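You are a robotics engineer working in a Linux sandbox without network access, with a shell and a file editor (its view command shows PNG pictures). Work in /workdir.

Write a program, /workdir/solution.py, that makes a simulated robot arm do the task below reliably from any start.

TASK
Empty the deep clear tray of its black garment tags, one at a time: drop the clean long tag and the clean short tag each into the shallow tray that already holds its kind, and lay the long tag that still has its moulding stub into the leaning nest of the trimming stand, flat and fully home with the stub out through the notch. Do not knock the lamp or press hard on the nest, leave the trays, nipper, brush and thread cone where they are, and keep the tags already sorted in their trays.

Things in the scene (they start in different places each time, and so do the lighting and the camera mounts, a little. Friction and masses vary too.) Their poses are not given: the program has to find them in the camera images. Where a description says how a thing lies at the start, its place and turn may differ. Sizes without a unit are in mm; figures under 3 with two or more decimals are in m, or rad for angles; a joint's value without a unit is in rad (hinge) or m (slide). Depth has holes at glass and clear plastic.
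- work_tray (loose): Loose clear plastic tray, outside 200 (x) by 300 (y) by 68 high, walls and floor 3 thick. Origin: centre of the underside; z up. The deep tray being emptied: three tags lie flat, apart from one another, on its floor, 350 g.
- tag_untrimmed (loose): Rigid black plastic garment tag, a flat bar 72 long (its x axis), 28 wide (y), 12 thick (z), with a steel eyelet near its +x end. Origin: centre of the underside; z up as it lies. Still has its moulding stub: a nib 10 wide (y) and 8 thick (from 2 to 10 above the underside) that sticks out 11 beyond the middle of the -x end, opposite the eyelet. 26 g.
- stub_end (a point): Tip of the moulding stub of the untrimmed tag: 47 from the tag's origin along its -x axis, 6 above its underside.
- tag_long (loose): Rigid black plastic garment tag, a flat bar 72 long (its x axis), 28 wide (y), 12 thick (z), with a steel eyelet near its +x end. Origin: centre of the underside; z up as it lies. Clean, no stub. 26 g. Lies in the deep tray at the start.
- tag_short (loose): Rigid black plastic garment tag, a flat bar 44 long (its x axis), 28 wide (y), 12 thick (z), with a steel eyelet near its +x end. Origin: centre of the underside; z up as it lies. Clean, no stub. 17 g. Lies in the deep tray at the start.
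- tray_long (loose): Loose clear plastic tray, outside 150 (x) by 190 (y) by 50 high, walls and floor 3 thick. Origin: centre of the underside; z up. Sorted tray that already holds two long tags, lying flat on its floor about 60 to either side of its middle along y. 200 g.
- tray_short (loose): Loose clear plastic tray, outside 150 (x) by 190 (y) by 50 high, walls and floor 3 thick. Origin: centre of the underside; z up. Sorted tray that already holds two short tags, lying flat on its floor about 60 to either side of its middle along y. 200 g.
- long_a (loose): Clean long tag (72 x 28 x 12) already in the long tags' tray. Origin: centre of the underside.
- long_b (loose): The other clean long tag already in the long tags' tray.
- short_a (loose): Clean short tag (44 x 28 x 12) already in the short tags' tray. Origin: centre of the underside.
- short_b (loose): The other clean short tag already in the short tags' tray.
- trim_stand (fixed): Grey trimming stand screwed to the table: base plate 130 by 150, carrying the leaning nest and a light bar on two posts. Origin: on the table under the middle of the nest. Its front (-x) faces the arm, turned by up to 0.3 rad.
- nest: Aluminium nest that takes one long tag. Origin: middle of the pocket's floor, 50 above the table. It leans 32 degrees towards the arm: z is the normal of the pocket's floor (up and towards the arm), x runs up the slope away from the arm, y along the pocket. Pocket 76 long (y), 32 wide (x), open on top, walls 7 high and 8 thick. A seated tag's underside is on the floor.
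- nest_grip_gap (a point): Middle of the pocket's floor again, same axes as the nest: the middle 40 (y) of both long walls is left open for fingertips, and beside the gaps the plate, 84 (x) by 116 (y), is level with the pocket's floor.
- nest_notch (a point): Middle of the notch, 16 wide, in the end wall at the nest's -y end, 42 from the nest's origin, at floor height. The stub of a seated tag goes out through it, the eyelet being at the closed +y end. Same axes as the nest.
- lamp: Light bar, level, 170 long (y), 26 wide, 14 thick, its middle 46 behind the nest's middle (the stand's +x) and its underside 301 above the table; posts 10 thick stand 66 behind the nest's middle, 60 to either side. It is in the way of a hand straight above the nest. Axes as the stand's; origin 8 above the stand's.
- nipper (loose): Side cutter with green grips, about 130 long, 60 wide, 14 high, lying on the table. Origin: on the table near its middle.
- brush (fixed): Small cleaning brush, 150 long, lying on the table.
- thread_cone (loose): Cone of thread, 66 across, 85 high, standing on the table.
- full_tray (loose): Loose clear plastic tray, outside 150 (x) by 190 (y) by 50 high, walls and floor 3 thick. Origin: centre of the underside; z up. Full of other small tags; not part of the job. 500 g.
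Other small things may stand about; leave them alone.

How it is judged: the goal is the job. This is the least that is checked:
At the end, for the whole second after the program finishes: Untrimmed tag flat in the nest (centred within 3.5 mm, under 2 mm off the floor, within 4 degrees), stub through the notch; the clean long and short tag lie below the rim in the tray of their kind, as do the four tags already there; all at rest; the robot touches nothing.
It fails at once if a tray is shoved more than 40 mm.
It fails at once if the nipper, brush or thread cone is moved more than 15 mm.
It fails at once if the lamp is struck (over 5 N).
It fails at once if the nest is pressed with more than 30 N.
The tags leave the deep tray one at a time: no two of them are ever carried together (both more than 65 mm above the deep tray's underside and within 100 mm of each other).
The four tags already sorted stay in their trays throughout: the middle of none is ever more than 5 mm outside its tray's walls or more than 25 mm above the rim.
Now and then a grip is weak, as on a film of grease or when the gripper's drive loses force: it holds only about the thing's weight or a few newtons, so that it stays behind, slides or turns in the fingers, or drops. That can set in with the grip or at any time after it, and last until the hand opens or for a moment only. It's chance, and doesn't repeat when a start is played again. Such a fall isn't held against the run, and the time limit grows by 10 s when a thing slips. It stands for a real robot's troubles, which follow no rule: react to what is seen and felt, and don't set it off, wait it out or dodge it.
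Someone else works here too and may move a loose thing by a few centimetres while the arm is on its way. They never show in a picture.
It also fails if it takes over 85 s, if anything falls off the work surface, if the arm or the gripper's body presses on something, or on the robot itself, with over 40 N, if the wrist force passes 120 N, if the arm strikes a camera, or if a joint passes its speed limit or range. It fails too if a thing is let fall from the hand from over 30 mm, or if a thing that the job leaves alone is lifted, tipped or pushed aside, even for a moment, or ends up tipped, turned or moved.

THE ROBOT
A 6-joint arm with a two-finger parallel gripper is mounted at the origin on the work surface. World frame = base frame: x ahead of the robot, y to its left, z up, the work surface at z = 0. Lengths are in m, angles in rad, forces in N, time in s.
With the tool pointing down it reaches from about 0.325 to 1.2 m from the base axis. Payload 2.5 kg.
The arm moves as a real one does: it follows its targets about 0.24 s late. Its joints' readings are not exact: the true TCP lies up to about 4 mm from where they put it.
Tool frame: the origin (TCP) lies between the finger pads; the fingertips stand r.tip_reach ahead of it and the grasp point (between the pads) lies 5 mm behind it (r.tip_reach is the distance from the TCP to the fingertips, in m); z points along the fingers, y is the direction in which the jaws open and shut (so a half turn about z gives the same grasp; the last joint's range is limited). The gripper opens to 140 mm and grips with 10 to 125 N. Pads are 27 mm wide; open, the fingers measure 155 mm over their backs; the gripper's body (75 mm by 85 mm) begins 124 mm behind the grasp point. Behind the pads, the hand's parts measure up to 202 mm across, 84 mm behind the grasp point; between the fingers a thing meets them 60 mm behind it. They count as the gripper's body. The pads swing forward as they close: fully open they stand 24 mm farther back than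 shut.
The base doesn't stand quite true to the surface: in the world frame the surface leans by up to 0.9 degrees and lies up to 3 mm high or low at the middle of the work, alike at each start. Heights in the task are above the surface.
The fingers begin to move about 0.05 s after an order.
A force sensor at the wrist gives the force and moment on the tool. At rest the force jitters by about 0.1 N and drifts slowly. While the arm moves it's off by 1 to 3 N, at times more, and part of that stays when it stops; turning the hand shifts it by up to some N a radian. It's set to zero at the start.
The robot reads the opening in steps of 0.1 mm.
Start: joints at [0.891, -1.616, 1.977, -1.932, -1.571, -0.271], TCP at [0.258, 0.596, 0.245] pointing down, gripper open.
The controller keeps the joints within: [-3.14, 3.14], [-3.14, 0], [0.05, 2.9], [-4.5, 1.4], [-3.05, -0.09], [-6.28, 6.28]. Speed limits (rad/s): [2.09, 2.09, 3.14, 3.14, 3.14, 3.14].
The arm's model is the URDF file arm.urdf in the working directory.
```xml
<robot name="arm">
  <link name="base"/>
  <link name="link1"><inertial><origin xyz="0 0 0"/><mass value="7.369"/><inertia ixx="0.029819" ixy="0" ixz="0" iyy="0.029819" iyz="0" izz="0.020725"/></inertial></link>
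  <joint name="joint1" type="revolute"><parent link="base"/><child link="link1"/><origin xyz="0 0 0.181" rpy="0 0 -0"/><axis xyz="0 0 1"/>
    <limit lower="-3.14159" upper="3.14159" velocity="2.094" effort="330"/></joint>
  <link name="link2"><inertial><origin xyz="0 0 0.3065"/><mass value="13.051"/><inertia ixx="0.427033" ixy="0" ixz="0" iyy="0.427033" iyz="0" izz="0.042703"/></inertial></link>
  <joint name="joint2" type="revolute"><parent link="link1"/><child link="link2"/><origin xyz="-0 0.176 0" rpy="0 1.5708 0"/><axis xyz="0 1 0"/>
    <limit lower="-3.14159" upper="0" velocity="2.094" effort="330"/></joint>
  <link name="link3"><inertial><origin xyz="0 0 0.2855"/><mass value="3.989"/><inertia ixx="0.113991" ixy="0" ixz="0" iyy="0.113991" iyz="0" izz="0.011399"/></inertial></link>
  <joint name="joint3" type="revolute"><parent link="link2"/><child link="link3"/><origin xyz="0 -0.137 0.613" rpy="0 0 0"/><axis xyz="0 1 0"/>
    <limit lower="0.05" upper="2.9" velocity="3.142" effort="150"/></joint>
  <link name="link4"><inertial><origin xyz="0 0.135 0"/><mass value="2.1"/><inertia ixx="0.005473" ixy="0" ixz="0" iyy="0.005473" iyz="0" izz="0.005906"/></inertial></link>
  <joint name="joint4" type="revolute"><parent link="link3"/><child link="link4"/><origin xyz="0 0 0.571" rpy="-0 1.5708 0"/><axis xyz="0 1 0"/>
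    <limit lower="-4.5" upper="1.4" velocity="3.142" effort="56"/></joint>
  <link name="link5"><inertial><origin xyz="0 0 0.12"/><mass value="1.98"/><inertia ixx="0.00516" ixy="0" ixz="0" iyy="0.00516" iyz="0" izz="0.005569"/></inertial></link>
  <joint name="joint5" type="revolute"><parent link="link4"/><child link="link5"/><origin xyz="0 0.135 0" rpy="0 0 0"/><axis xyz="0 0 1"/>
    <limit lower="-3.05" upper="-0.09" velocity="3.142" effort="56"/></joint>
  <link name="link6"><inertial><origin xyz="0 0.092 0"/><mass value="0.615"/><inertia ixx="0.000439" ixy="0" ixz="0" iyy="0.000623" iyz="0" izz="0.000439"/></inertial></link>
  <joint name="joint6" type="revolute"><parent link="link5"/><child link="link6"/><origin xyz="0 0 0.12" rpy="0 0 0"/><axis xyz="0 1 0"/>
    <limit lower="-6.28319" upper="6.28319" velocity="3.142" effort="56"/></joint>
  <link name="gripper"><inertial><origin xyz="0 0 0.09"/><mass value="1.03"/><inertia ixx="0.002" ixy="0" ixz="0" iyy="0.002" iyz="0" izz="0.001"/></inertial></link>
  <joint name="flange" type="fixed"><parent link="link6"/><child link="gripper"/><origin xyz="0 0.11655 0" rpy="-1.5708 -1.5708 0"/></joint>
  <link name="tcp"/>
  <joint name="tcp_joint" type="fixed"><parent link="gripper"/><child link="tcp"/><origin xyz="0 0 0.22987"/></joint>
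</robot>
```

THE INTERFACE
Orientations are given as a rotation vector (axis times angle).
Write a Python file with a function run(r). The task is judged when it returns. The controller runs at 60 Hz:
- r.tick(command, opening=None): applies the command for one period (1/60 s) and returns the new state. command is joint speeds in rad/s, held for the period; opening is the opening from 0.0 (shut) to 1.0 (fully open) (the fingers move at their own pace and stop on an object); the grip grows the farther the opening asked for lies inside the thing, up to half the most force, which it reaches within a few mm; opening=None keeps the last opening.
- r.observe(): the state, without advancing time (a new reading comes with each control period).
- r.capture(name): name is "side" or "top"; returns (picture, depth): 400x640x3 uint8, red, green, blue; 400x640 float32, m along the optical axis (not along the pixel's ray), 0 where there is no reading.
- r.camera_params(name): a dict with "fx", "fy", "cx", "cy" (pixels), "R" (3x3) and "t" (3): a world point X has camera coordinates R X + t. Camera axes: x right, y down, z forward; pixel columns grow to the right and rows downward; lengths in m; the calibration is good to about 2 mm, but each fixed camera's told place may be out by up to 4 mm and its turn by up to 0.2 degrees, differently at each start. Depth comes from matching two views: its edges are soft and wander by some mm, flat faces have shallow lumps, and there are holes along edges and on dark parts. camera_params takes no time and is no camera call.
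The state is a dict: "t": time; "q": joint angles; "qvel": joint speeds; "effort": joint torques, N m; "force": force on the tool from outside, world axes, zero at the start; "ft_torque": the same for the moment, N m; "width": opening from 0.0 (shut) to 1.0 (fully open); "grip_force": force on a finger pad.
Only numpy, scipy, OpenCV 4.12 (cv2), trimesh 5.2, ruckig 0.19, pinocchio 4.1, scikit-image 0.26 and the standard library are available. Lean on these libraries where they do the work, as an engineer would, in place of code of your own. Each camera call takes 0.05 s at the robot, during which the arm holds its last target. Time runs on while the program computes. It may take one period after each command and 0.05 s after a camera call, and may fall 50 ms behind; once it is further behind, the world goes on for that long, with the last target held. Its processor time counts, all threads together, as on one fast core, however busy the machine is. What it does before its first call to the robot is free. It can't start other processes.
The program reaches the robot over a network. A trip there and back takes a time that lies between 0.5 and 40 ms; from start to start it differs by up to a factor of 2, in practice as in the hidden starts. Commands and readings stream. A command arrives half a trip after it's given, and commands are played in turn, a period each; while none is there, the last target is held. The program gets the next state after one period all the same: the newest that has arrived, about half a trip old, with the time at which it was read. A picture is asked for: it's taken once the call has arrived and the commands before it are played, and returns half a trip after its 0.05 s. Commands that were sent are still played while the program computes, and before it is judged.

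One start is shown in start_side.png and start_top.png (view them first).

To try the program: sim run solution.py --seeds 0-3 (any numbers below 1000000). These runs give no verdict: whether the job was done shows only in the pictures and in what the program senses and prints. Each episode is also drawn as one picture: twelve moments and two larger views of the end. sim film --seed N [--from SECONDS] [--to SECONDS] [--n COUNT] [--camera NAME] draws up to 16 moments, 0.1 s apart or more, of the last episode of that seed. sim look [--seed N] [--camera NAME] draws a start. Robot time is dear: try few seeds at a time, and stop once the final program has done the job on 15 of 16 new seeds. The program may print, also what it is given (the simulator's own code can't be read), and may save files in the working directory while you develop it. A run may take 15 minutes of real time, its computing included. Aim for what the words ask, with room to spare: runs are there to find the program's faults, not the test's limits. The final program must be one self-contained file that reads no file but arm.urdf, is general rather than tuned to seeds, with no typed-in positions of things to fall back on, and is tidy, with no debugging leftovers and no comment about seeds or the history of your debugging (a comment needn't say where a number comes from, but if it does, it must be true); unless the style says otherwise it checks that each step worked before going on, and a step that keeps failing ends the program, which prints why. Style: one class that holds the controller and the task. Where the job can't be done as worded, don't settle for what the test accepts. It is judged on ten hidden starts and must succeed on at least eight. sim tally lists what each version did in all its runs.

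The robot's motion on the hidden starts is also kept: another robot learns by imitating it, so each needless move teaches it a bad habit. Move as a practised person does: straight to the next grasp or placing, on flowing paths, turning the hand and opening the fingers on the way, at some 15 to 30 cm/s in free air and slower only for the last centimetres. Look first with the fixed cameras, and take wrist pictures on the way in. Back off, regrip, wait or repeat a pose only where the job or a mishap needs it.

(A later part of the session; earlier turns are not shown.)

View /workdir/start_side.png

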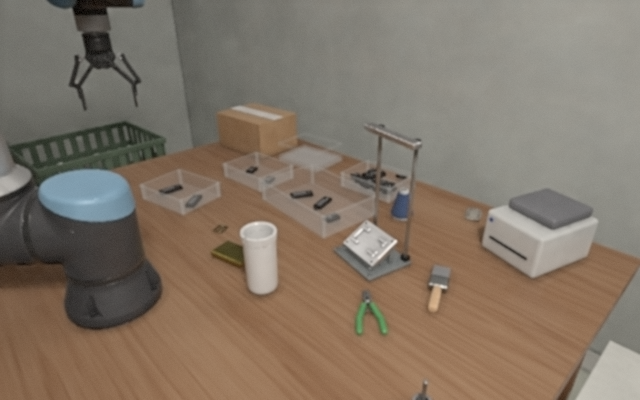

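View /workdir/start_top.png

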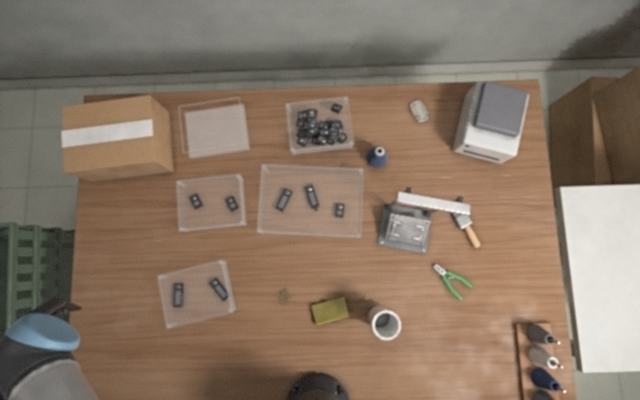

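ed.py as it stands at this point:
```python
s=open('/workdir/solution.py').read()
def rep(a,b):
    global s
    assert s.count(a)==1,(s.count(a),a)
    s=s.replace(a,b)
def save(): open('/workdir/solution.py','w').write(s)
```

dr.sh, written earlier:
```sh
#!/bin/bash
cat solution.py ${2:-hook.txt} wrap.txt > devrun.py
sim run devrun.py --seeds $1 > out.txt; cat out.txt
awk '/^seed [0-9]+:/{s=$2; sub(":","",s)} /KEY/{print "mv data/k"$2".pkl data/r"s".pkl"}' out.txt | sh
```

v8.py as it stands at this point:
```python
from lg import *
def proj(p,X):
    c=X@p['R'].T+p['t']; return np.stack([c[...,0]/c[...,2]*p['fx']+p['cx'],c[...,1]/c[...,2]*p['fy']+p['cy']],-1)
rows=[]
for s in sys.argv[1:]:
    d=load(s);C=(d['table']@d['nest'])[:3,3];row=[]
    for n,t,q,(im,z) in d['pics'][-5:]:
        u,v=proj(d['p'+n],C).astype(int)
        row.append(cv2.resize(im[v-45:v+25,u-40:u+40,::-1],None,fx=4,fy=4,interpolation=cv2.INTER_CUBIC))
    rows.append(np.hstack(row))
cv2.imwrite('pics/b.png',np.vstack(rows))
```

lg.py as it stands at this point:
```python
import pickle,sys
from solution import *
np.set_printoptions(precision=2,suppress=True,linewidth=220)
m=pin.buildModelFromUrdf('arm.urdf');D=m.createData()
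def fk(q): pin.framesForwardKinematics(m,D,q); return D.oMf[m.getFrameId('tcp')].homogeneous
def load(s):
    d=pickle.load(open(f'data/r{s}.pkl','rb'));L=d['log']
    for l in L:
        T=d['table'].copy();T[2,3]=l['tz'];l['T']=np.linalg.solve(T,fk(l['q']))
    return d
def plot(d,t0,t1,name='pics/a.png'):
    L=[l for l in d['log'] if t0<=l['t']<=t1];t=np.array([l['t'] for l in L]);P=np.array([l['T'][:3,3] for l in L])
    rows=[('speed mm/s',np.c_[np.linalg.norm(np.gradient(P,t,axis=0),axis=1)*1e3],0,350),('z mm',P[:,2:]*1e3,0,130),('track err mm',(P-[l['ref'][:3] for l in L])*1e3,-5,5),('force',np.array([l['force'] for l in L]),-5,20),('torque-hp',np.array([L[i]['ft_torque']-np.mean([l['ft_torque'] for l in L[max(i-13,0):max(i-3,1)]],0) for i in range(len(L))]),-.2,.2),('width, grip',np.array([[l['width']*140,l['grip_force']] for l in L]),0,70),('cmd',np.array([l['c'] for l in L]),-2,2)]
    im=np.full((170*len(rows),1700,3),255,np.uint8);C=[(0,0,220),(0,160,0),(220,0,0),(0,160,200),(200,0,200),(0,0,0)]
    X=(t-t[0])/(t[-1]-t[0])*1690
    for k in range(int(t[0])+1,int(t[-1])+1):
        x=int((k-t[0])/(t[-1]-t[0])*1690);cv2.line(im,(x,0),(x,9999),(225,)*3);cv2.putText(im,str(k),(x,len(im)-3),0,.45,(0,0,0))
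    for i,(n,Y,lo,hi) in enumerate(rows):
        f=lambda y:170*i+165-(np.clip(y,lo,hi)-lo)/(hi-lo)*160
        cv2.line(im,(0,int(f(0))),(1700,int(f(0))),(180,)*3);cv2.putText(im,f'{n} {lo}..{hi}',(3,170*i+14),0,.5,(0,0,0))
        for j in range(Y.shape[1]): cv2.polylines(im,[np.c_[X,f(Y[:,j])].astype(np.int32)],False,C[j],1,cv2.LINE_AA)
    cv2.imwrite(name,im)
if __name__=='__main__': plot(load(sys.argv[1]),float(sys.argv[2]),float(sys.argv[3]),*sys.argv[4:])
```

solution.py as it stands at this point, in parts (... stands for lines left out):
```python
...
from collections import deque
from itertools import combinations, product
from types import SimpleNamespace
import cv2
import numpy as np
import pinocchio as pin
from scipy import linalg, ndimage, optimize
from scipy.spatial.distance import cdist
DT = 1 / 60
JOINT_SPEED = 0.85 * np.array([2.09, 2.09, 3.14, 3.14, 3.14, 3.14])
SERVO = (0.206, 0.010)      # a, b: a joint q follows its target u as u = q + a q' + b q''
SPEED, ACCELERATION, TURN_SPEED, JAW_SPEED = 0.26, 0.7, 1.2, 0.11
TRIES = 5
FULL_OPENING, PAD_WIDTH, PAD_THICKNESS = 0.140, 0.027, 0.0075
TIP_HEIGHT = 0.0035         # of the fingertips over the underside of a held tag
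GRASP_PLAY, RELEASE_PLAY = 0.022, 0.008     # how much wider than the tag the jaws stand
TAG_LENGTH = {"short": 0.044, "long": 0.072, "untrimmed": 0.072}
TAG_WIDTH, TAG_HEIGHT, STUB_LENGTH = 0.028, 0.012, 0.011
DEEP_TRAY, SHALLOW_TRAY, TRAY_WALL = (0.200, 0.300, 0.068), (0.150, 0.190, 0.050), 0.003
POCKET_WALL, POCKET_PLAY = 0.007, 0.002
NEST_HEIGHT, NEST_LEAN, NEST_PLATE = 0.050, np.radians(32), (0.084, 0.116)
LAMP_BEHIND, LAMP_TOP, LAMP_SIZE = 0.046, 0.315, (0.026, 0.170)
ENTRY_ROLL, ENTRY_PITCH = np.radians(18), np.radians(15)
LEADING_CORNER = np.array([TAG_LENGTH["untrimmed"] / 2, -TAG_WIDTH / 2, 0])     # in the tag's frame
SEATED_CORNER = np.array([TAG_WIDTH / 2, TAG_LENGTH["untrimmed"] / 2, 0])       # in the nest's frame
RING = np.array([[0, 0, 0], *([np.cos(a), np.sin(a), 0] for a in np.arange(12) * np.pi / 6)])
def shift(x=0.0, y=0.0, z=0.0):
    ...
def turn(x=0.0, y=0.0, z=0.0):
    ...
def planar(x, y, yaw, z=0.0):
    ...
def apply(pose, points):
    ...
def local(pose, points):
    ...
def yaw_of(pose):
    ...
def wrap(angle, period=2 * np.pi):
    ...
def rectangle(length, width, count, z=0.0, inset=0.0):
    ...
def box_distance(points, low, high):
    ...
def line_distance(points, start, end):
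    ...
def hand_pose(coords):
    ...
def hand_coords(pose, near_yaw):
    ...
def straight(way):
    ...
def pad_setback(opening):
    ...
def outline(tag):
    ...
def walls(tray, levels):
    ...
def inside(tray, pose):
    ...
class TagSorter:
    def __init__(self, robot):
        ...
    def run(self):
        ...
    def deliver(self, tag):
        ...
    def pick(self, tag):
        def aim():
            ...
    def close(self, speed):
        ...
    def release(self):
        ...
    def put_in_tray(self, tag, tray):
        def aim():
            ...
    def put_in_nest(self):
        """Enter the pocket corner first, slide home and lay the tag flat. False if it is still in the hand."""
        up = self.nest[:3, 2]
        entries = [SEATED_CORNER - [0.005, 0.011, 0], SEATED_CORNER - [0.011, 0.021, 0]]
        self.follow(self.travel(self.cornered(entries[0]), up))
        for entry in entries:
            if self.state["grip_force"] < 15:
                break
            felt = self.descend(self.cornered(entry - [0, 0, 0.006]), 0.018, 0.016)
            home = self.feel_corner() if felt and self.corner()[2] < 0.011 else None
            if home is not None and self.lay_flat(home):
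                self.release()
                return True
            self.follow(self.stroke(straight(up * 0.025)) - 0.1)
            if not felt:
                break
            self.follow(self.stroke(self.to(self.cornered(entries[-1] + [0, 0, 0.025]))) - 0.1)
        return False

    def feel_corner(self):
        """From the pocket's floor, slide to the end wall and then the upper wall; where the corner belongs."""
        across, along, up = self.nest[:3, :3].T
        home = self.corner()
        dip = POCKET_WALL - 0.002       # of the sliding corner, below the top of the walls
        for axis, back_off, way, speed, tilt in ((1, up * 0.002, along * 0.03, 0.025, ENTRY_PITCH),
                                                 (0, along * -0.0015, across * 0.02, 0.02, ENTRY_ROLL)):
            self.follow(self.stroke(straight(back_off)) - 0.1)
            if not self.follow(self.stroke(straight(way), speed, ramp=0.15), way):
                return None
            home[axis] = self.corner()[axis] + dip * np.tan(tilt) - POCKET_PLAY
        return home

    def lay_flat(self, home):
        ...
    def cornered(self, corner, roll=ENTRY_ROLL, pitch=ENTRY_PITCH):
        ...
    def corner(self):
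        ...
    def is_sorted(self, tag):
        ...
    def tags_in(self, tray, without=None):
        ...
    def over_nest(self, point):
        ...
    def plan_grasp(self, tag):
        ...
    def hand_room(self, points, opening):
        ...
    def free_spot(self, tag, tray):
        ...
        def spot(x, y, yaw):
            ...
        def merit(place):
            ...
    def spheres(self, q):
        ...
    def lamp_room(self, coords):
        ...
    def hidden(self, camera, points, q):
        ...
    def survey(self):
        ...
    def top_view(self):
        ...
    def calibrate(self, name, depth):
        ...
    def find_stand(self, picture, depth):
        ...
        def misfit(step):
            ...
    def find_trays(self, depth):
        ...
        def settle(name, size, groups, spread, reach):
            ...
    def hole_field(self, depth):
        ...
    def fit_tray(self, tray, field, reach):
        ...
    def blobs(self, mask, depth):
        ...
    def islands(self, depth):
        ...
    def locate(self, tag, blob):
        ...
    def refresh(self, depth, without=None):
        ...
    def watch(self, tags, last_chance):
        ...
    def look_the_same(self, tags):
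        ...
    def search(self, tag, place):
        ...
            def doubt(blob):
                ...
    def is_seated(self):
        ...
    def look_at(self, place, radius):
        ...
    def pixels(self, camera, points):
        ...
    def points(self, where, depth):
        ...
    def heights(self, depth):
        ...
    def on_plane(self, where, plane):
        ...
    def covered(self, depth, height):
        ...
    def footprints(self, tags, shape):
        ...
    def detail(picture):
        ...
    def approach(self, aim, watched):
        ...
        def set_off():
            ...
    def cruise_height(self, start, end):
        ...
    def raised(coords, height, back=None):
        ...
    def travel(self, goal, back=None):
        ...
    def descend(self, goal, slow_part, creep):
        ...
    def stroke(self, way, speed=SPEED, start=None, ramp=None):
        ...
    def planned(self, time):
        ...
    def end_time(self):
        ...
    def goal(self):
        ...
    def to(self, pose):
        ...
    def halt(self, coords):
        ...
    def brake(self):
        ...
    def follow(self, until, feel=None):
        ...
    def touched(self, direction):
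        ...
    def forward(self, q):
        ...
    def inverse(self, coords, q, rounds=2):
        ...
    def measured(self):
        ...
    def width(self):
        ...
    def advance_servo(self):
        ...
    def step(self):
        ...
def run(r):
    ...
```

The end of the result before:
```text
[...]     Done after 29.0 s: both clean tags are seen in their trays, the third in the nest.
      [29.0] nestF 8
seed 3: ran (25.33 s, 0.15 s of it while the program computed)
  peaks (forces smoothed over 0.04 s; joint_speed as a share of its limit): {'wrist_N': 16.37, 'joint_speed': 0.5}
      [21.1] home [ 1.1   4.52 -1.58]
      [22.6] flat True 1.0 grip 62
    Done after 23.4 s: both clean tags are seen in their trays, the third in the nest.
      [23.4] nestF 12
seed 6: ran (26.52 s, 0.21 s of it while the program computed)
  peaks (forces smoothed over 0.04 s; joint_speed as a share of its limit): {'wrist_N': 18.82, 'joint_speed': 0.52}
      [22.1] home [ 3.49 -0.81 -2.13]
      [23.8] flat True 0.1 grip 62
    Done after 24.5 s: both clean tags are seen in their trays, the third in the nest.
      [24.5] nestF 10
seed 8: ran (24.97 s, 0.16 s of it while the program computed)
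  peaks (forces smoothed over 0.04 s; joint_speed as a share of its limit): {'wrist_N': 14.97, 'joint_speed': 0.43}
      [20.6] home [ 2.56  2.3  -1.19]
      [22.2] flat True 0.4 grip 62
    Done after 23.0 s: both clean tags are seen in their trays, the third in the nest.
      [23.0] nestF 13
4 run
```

```bash
cd /workdir; python3 - <<'E'
from ed import *
rep("[0.005, 0.011, 0], SEATED_CORNER - [0.011, 0.021, 0]","[0.005, 0.014, 0], SEATED_CORNER - [0.011, 0.024, 0]")
rep("along * 0.03,","along * 0.036,")
save()
E
./dr.sh 9-16 | grep -v "KEY\|drawn\|printed"
```

```text
seed 9: ran (26.11 s, 0.15 s of it while the program computed)
  peaks (forces smoothed over 0.04 s; joint_speed as a share of its limit): {'wrist_N': 17.33, 'joint_speed': 0.44}
      [22.1] home [-0.82  1.5   0.82]
      [23.4] flat True 1.7 grip 62
    Done after 24.2 s: both clean tags are seen in their trays, the third in the nest.
      [24.2] nestF 11
seed 10: ran (27.74 s, 0.2 s of it while the program computed)
  peaks (forces smoothed over 0.04 s; joint_speed as a share of its limit): {'wrist_N': 30.38, 'joint_speed': 0.49}
      [23.5] home [ 2.99  2.62 -0.65]
      [25.0] flat True 0.9 grip 62
    Done after 25.7 s: both clean tags are seen in their trays, the third in the nest.
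      [25.7] nestF 10
seed 11: ran (27.54 s, 0.17 s of it while the program computed)
  peaks (forces smoothed over 0.04 s; joint_speed as a share of its limit): {'wrist_N': 16.25, 'joint_speed': 0.52}
      [22.9] home [ 5.98 -4.5  -1.97]
      [24.8] flat True -0.9 grip 62
    Done after 25.6 s: both clean tags are seen in their trays, the third in the nest.
      [25.6] nestF 11
seed 12: ran (25.77 s, 0.17 s of it while the program computed)
  peaks (forces smoothed over 0.04 s; joint_speed as a share of its limit): {'wrist_N': 18.04, 'joint_speed': 0.46}
      [21.5] home [ 1.44 -0.06  0.02]
      [23.1] flat True 0.4 grip 62
    Done after 23.8 s: both clean tags are seen in their trays, the third in the nest.
      [23.8] nestF 10
seed 13: ran (33.44 s, 0.15 s of it while the program computed)
  peaks (forces smoothed over 0.04 s; joint_speed as a share of its limit): {'wrist_N': 17.61, 'joint_speed': 0.46}
    21.4 s, untrimmed tag: laid back in the deep tray for a better grasp
      [29.2] home [0.44 1.19 0.01]
      [30.7] flat True 1.3 grip 62
    Done after 31.5 s: both clean tags are seen in their trays, the third in the nest.
      [31.5] nestF 11
seed 14: ran (26.94 s, 0.16 s of it while the program computed)
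  peaks (forces smoothed over 0.04 s; joint_speed as a share of its limit): {'wrist_N': 22.29, 'joint_speed': 0.43}
      [22.3] home [ 2.2  -4.46 -0.92]
      [24.1] flat True -0.2 grip 62
    Done after 24.9 s: both clean tags are seen in their trays, the third in the nest.
      [24.9] nestF 21
seed 15: ran (27.34 s, 0.15 s of it while the program computed)
  peaks (forces smoothed over 0.04 s; joint_speed as a share of its limit): {'wrist_N': 14.98, 'joint_speed': 0.53}
      [22.9] home [ 0.8  -4.65  0.02]
      [24.6] flat True 0.0 grip 62
    Done after 25.4 s: both clean tags are seen in their trays, the third in the nest.
      [25.4] nestF 10
seed 16: ran (26.95 s, 0.15 s of it while the program computed)
  peaks (forces smoothed over 0.04 s; joint_speed as a share of its limit): {'wrist_N': 21.02, 'joint_speed': 0.41}
      [22.4] home [ 2.77  4.91 -1.58]
      [24.0] flat True 0.3 grip 62
    Done after 25.0 s: both clean tags are seen in their trays, the third in the nest.
      [25.0] nestF 18
8 run
```

```bash
cd /workdir; python3 lg.py 13 12 32; python3 - <<'E'
from lg import *
for s in (10,14,16):
    d=load(s);L=d['log'];print(s)
    for l in L:
        if np.linalg.norm(l['force'])>17 or (np.linalg.norm(l['T'][:3,3]-d['nest'][:3,3])<.06 and np.linalg.norm(l['force'])>9): print('  %.2f'%l['t'],l['T'][:3,3]*1e3,l['force'],'%.1f'%(l['width']*140))
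E
cat > fin.py <<'E'
from lg import *
def proj(p,X):
    c=X@p['R'].T+p['t']; return np.stack([c[...,0]/c[...,2]*p['fx']+p['cx'],c[...,1]/c[...,2]*p['fy']+p['cy']],-1)
T=[]
for s in sys.argv[1:]:
    try: d=load(s)
    except FileNotFoundError: continue
    u,v=proj(d['pside'],(d['table']@d['nest'])[:3,3]).astype(int)
    a=cv2.resize(d['pics'][-2][3][0][130:330,130:490,::-1],None,fx=1.5,fy=1.5);b=cv2.resize(d['pics'][-1][3][0][v-30:v+30,u-30:u+30,::-1],None,fx=5,fy=5,interpolation=cv2.INTER_CUBIC)
    im=np.hstack([a,b]);cv2.putText(im,s,(5,25),0,.8,(255,255,255),2);T.append(im)
if len(T)%2:T.append(T[0]*0)
cv2.imwrite('pics/b.png',np.vstack([np.hstack(T[i:i+2]) for i in range(0,len(T),2)]))
E
python3 fin.py 9 10 11 12 13 14 15 16
```

View /workdir/pics/a.png

View /workdir/pics/b.png

```text
10
  4.79 [510.24 -59.88  19.05] [-6.27  2.67 17.63] 50.0
  4.81 [510.37 -59.95  18.99] [-6.    2.71 21.78] 50.0
  4.83 [510.52 -60.03  18.95] [-6.7   3.18 25.42] 50.0
  4.84 [510.72 -60.12  18.96] [-6.59  3.21 27.16] 50.0
  5.21 [510.3  -59.91  24.88] [-5.82  2.75 19.66] 26.3
  5.22 [510.47 -59.99  25.04] [-6.32  2.88 20.92] 25.1
  5.24 [510.59 -60.05  25.15] [-6.41  3.08 20.5 ] 24.1
  7.85 [589.69 334.23  25.89] [-5.17 -1.94 22.09] 22.6
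  7.87 [589.99 334.32  25.81] [-7.83 -2.53 30.8 ] 22.6
  7.88 [590.3  334.43  25.74] [-9.23 -2.88 35.19] 22.6
  7.90 [590.59 334.52  25.73] [-9.85 -2.71 38.65] 22.6
  7.92 [590.77 334.56  25.89] [-5.11 -1.39 23.03] 22.6
  11.59 [ 492.1  -142.69   20.15] [-4.58  2.61 18.85] 26.3
  11.61 [ 492.24 -142.78   20.3 ] [-5.47  3.42 20.3 ] 25.1
  11.62 [ 492.36 -142.87   20.42] [-5.57  3.22 20.57] 24.1
  18.29 [535.29  28.53  20.15] [-5.27  1.47 18.13] 26.3
  18.31 [535.45  28.5   20.3 ] [-6.25  2.29 19.71] 25.1
  18.32 [535.59  28.47  20.43] [-6.1   2.4  20.52] 24.1
  22.79 [ 411.07 -437.05   76.66] [-1.73 -9.12 -0.19] 23.9
  22.81 [ 411.07 -436.94   76.83] [-2.49 -9.72  0.42] 23.9
  25.04 [ 419.77 -445.39   66.  ] [-5.08  1.68  7.69] 23.9
14
  4.73 [584.75  28.88  17.44] [-6.37  0.85 18.25] 50.0
  4.75 [584.85  28.87  17.38] [-7.7   1.24 22.75] 50.0
  4.77 [584.99  28.83  17.34] [-9.1   1.55 26.41] 50.0
  4.78 [585.14  28.8   17.35] [-9.18  1.86 28.32] 50.0
  5.15 [584.81  28.85  23.25] [-6.19  0.65 18.07] 26.3
  5.17 [584.94  28.81  23.4 ] [-7.    1.14 20.22] 25.1
  5.18 [585.06  28.78  23.52] [-7.73  1.17 20.44] 24.1
  11.87 [596.56 -64.88  20.14] [-6.09  1.63 18.99] 26.3
  11.88 [596.7  -64.96  20.31] [-6.16  1.91 18.53] 25.1
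  11.90 [596.81 -65.    20.43] [-6.83  1.76 20.35] 24.1
  17.79 [588.83 116.31  20.15] [-6.52  0.54 18.05] 26.3
  17.81 [588.98 116.3   20.3 ] [-7.42  1.15 20.02] 25.1
  17.82 [589.09 116.29  20.42] [-7.75  1.02 19.44] 24.1
  21.69 [ 533.69 -295.72   76.21] [-2.46 -8.82 -0.49] 24.1
  21.71 [ 533.71 -295.56   76.35] [ -3.2  -11.7   -0.91] 24.1
  21.73 [ 533.72 -295.43   76.47] [ -3.88 -13.26  -0.73] 24.1
  21.74 [ 533.68 -295.53   76.56] [-2.7  -9.44 -0.36] 24.1
  24.12 [ 541.51 -304.4    64.44] [-6.21  3.15  7.  ] 24.1
  24.14 [ 541.57 -304.42   64.41] [-10.09   4.93  11.45] 24.1
  24.16 [ 541.6  -304.46   64.43] [-13.06   5.88  14.98] 24.1
  24.18 [ 541.58 -304.49   64.46] [-8.79  3.92  9.49] 24.1
16
  4.74 [465.37  44.89  14.62] [-7.99  3.44 21.2 ] 50.0
  4.76 [465.5   44.88  14.57] [-11.17   3.11  30.69] 50.0
  4.78 [465.67  44.83  14.63] [-8.38  2.49 24.65] 50.0
  21.74 [ 454.6  -283.91   75.76] [ -5.25 -10.61  -0.37] 24.1
  21.76 [ 454.61 -283.86   75.87] [ -4.96 -10.22  -0.64] 23.9
  24.07 [ 461.1  -294.06   64.57] [-7.77  5.39 10.27] 24.1
  24.09 [ 461.12 -294.08   64.58] [-9.72  7.07 12.72] 24.1
```

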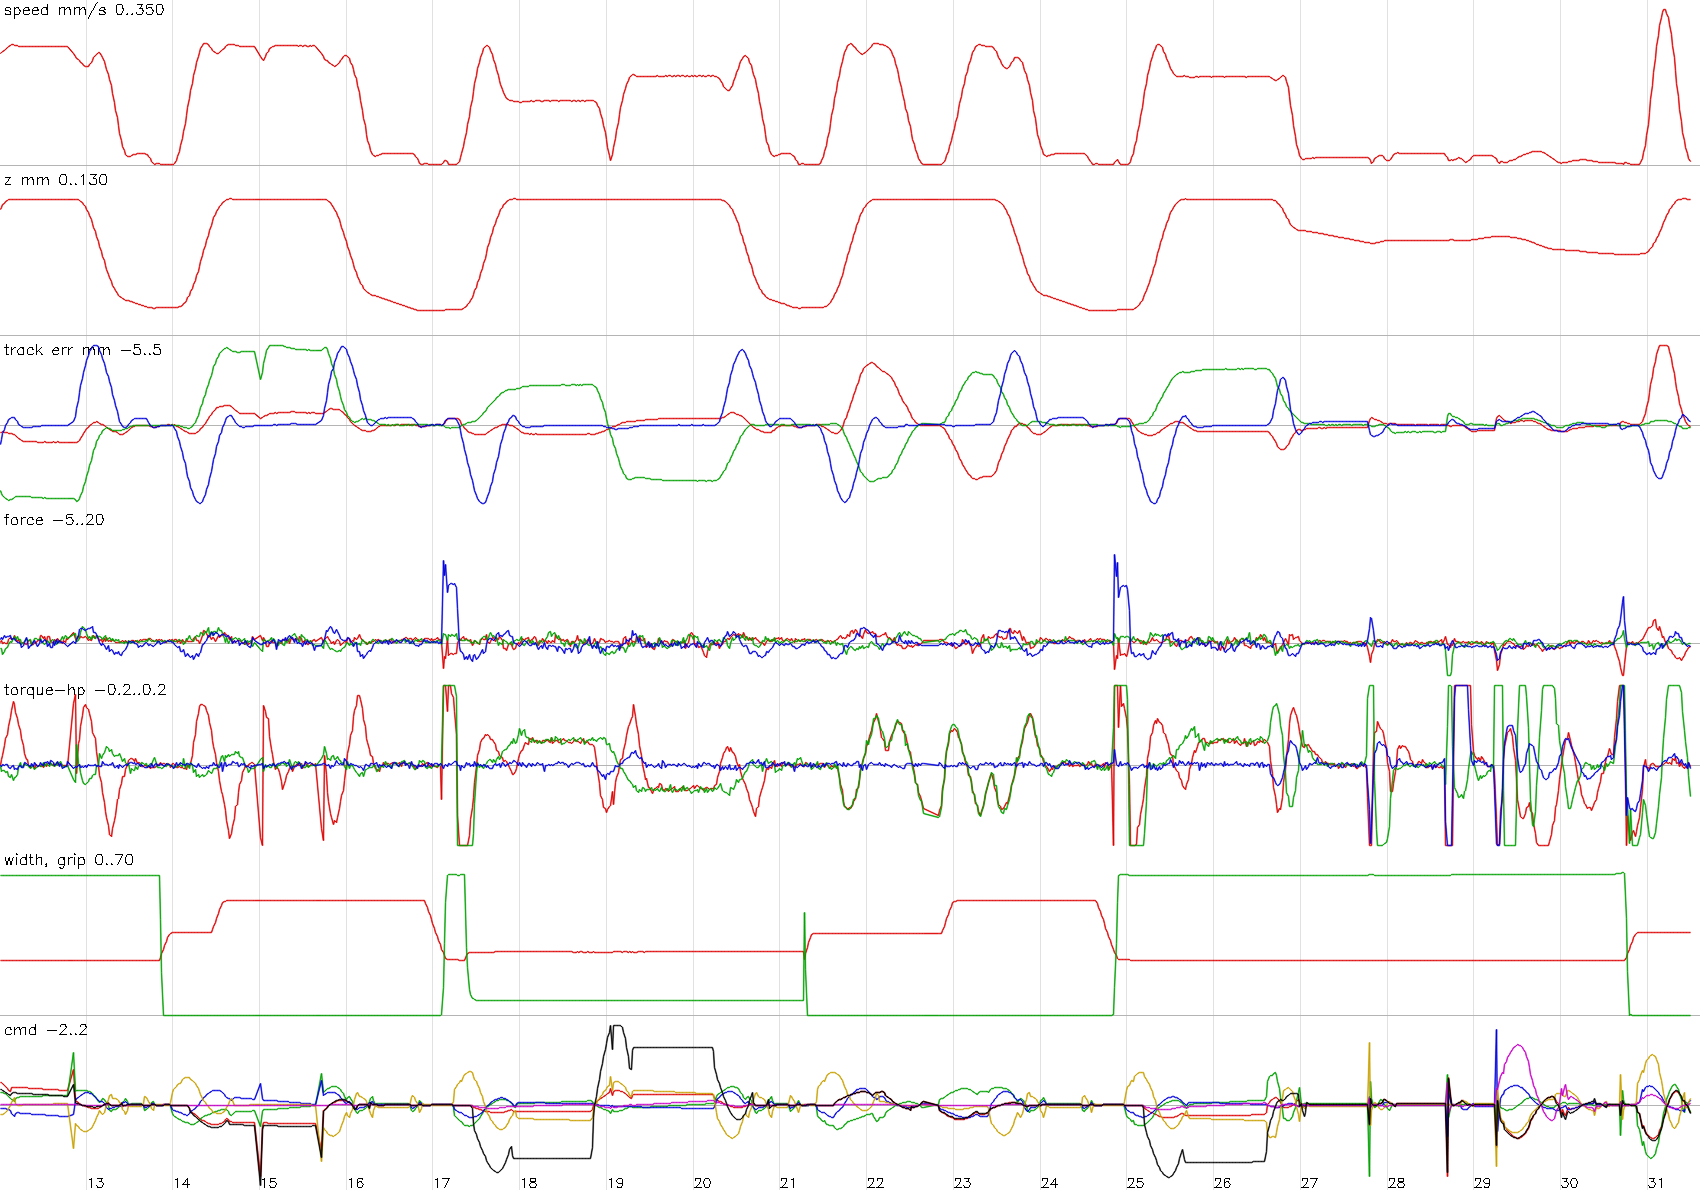

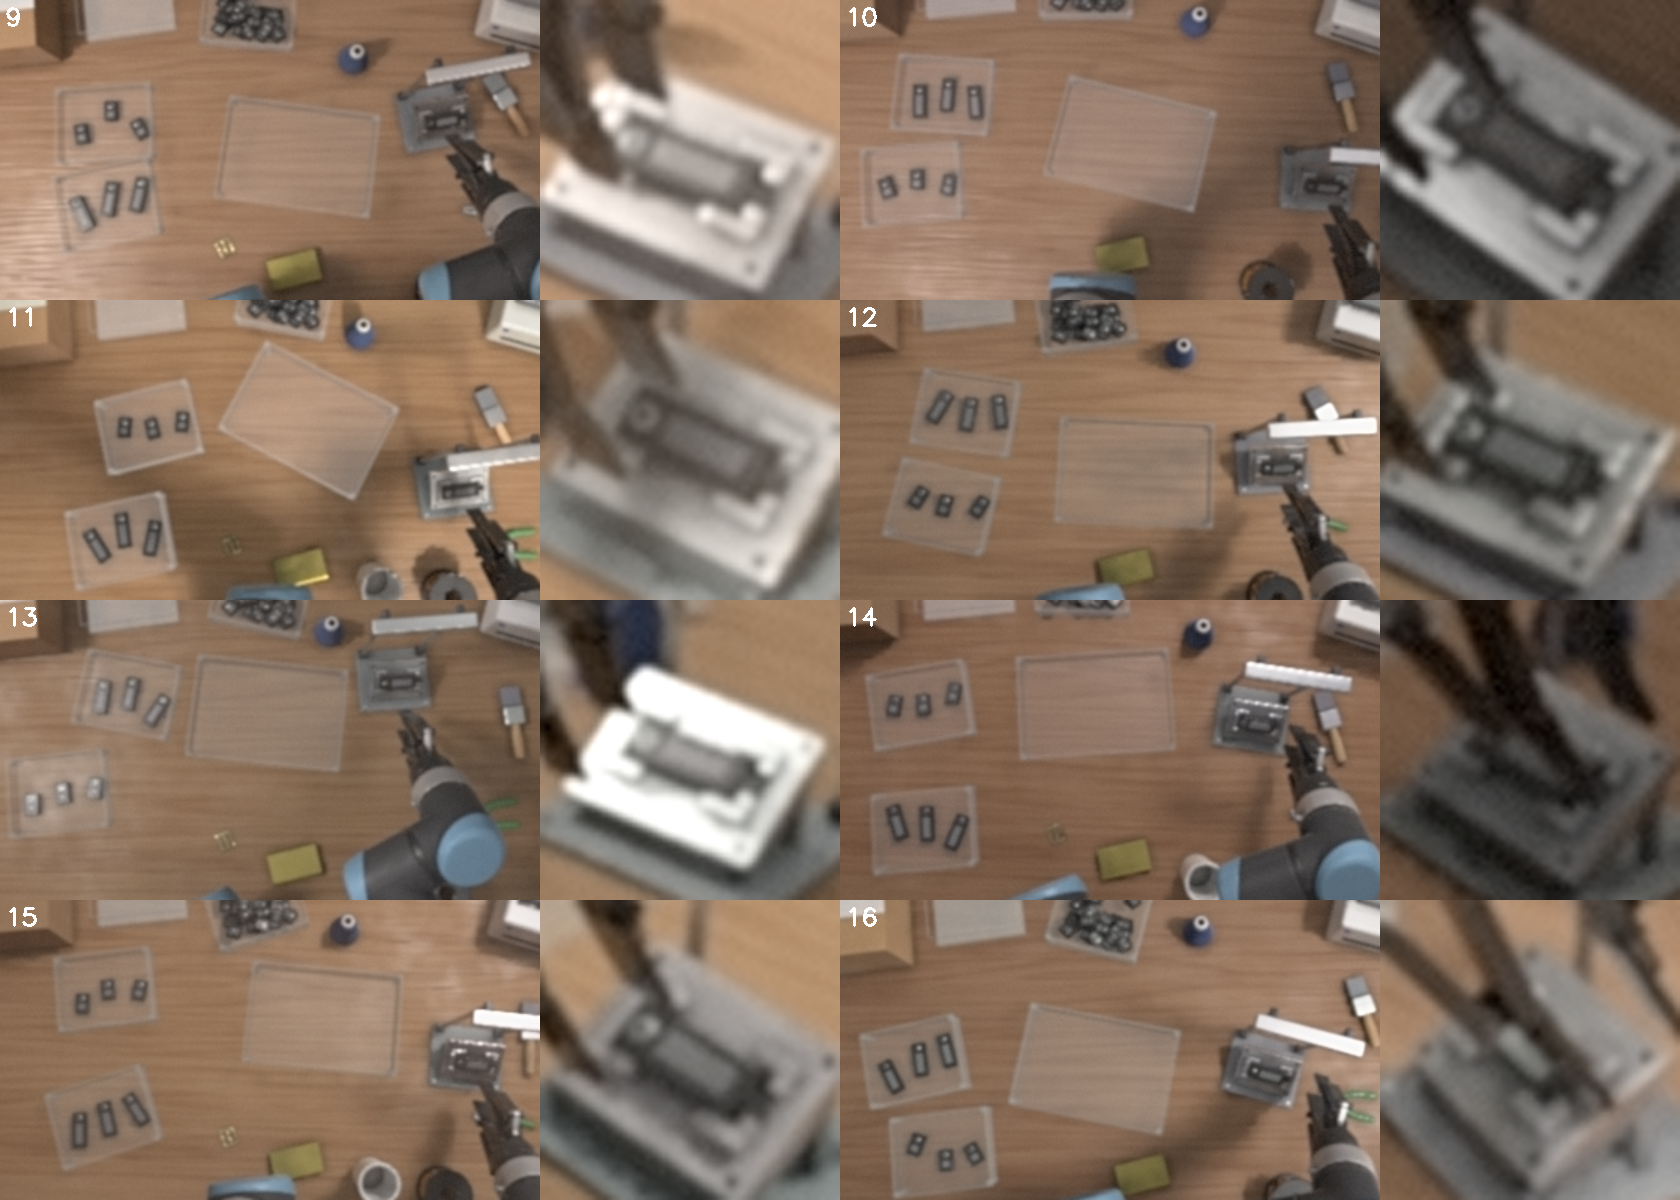

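```bash
cd /workdir; cat > df.py <<'E'
from lg import *
T=[]
for s in sys.argv[1:]:
    d=pickle.load(open(f'data/r{s}.pkl','rb'))
    a=d['pics'][0][3][0].astype('f').mean(2);b=d['pics'][-2][3][0].astype('f').mean(2)
    im=np.dstack([a,a,b]).astype(np.uint8)[80:360,110:530].copy();cv2.putText(im,s,(5,25),0,.8,(255,255,255),2);T.append(im)
while len(T)%4:T.append(T[0]*0)
cv2.imwrite('pics/b.png',np.vstack([np.hstack(T[i:i+4]) for i in range(0,len(T),4)]))
E
python3 df.py 1 2 3 4 5 6 7 8 9 10 11 12 13 14 15 16
```

View /workdir/pics/b.png

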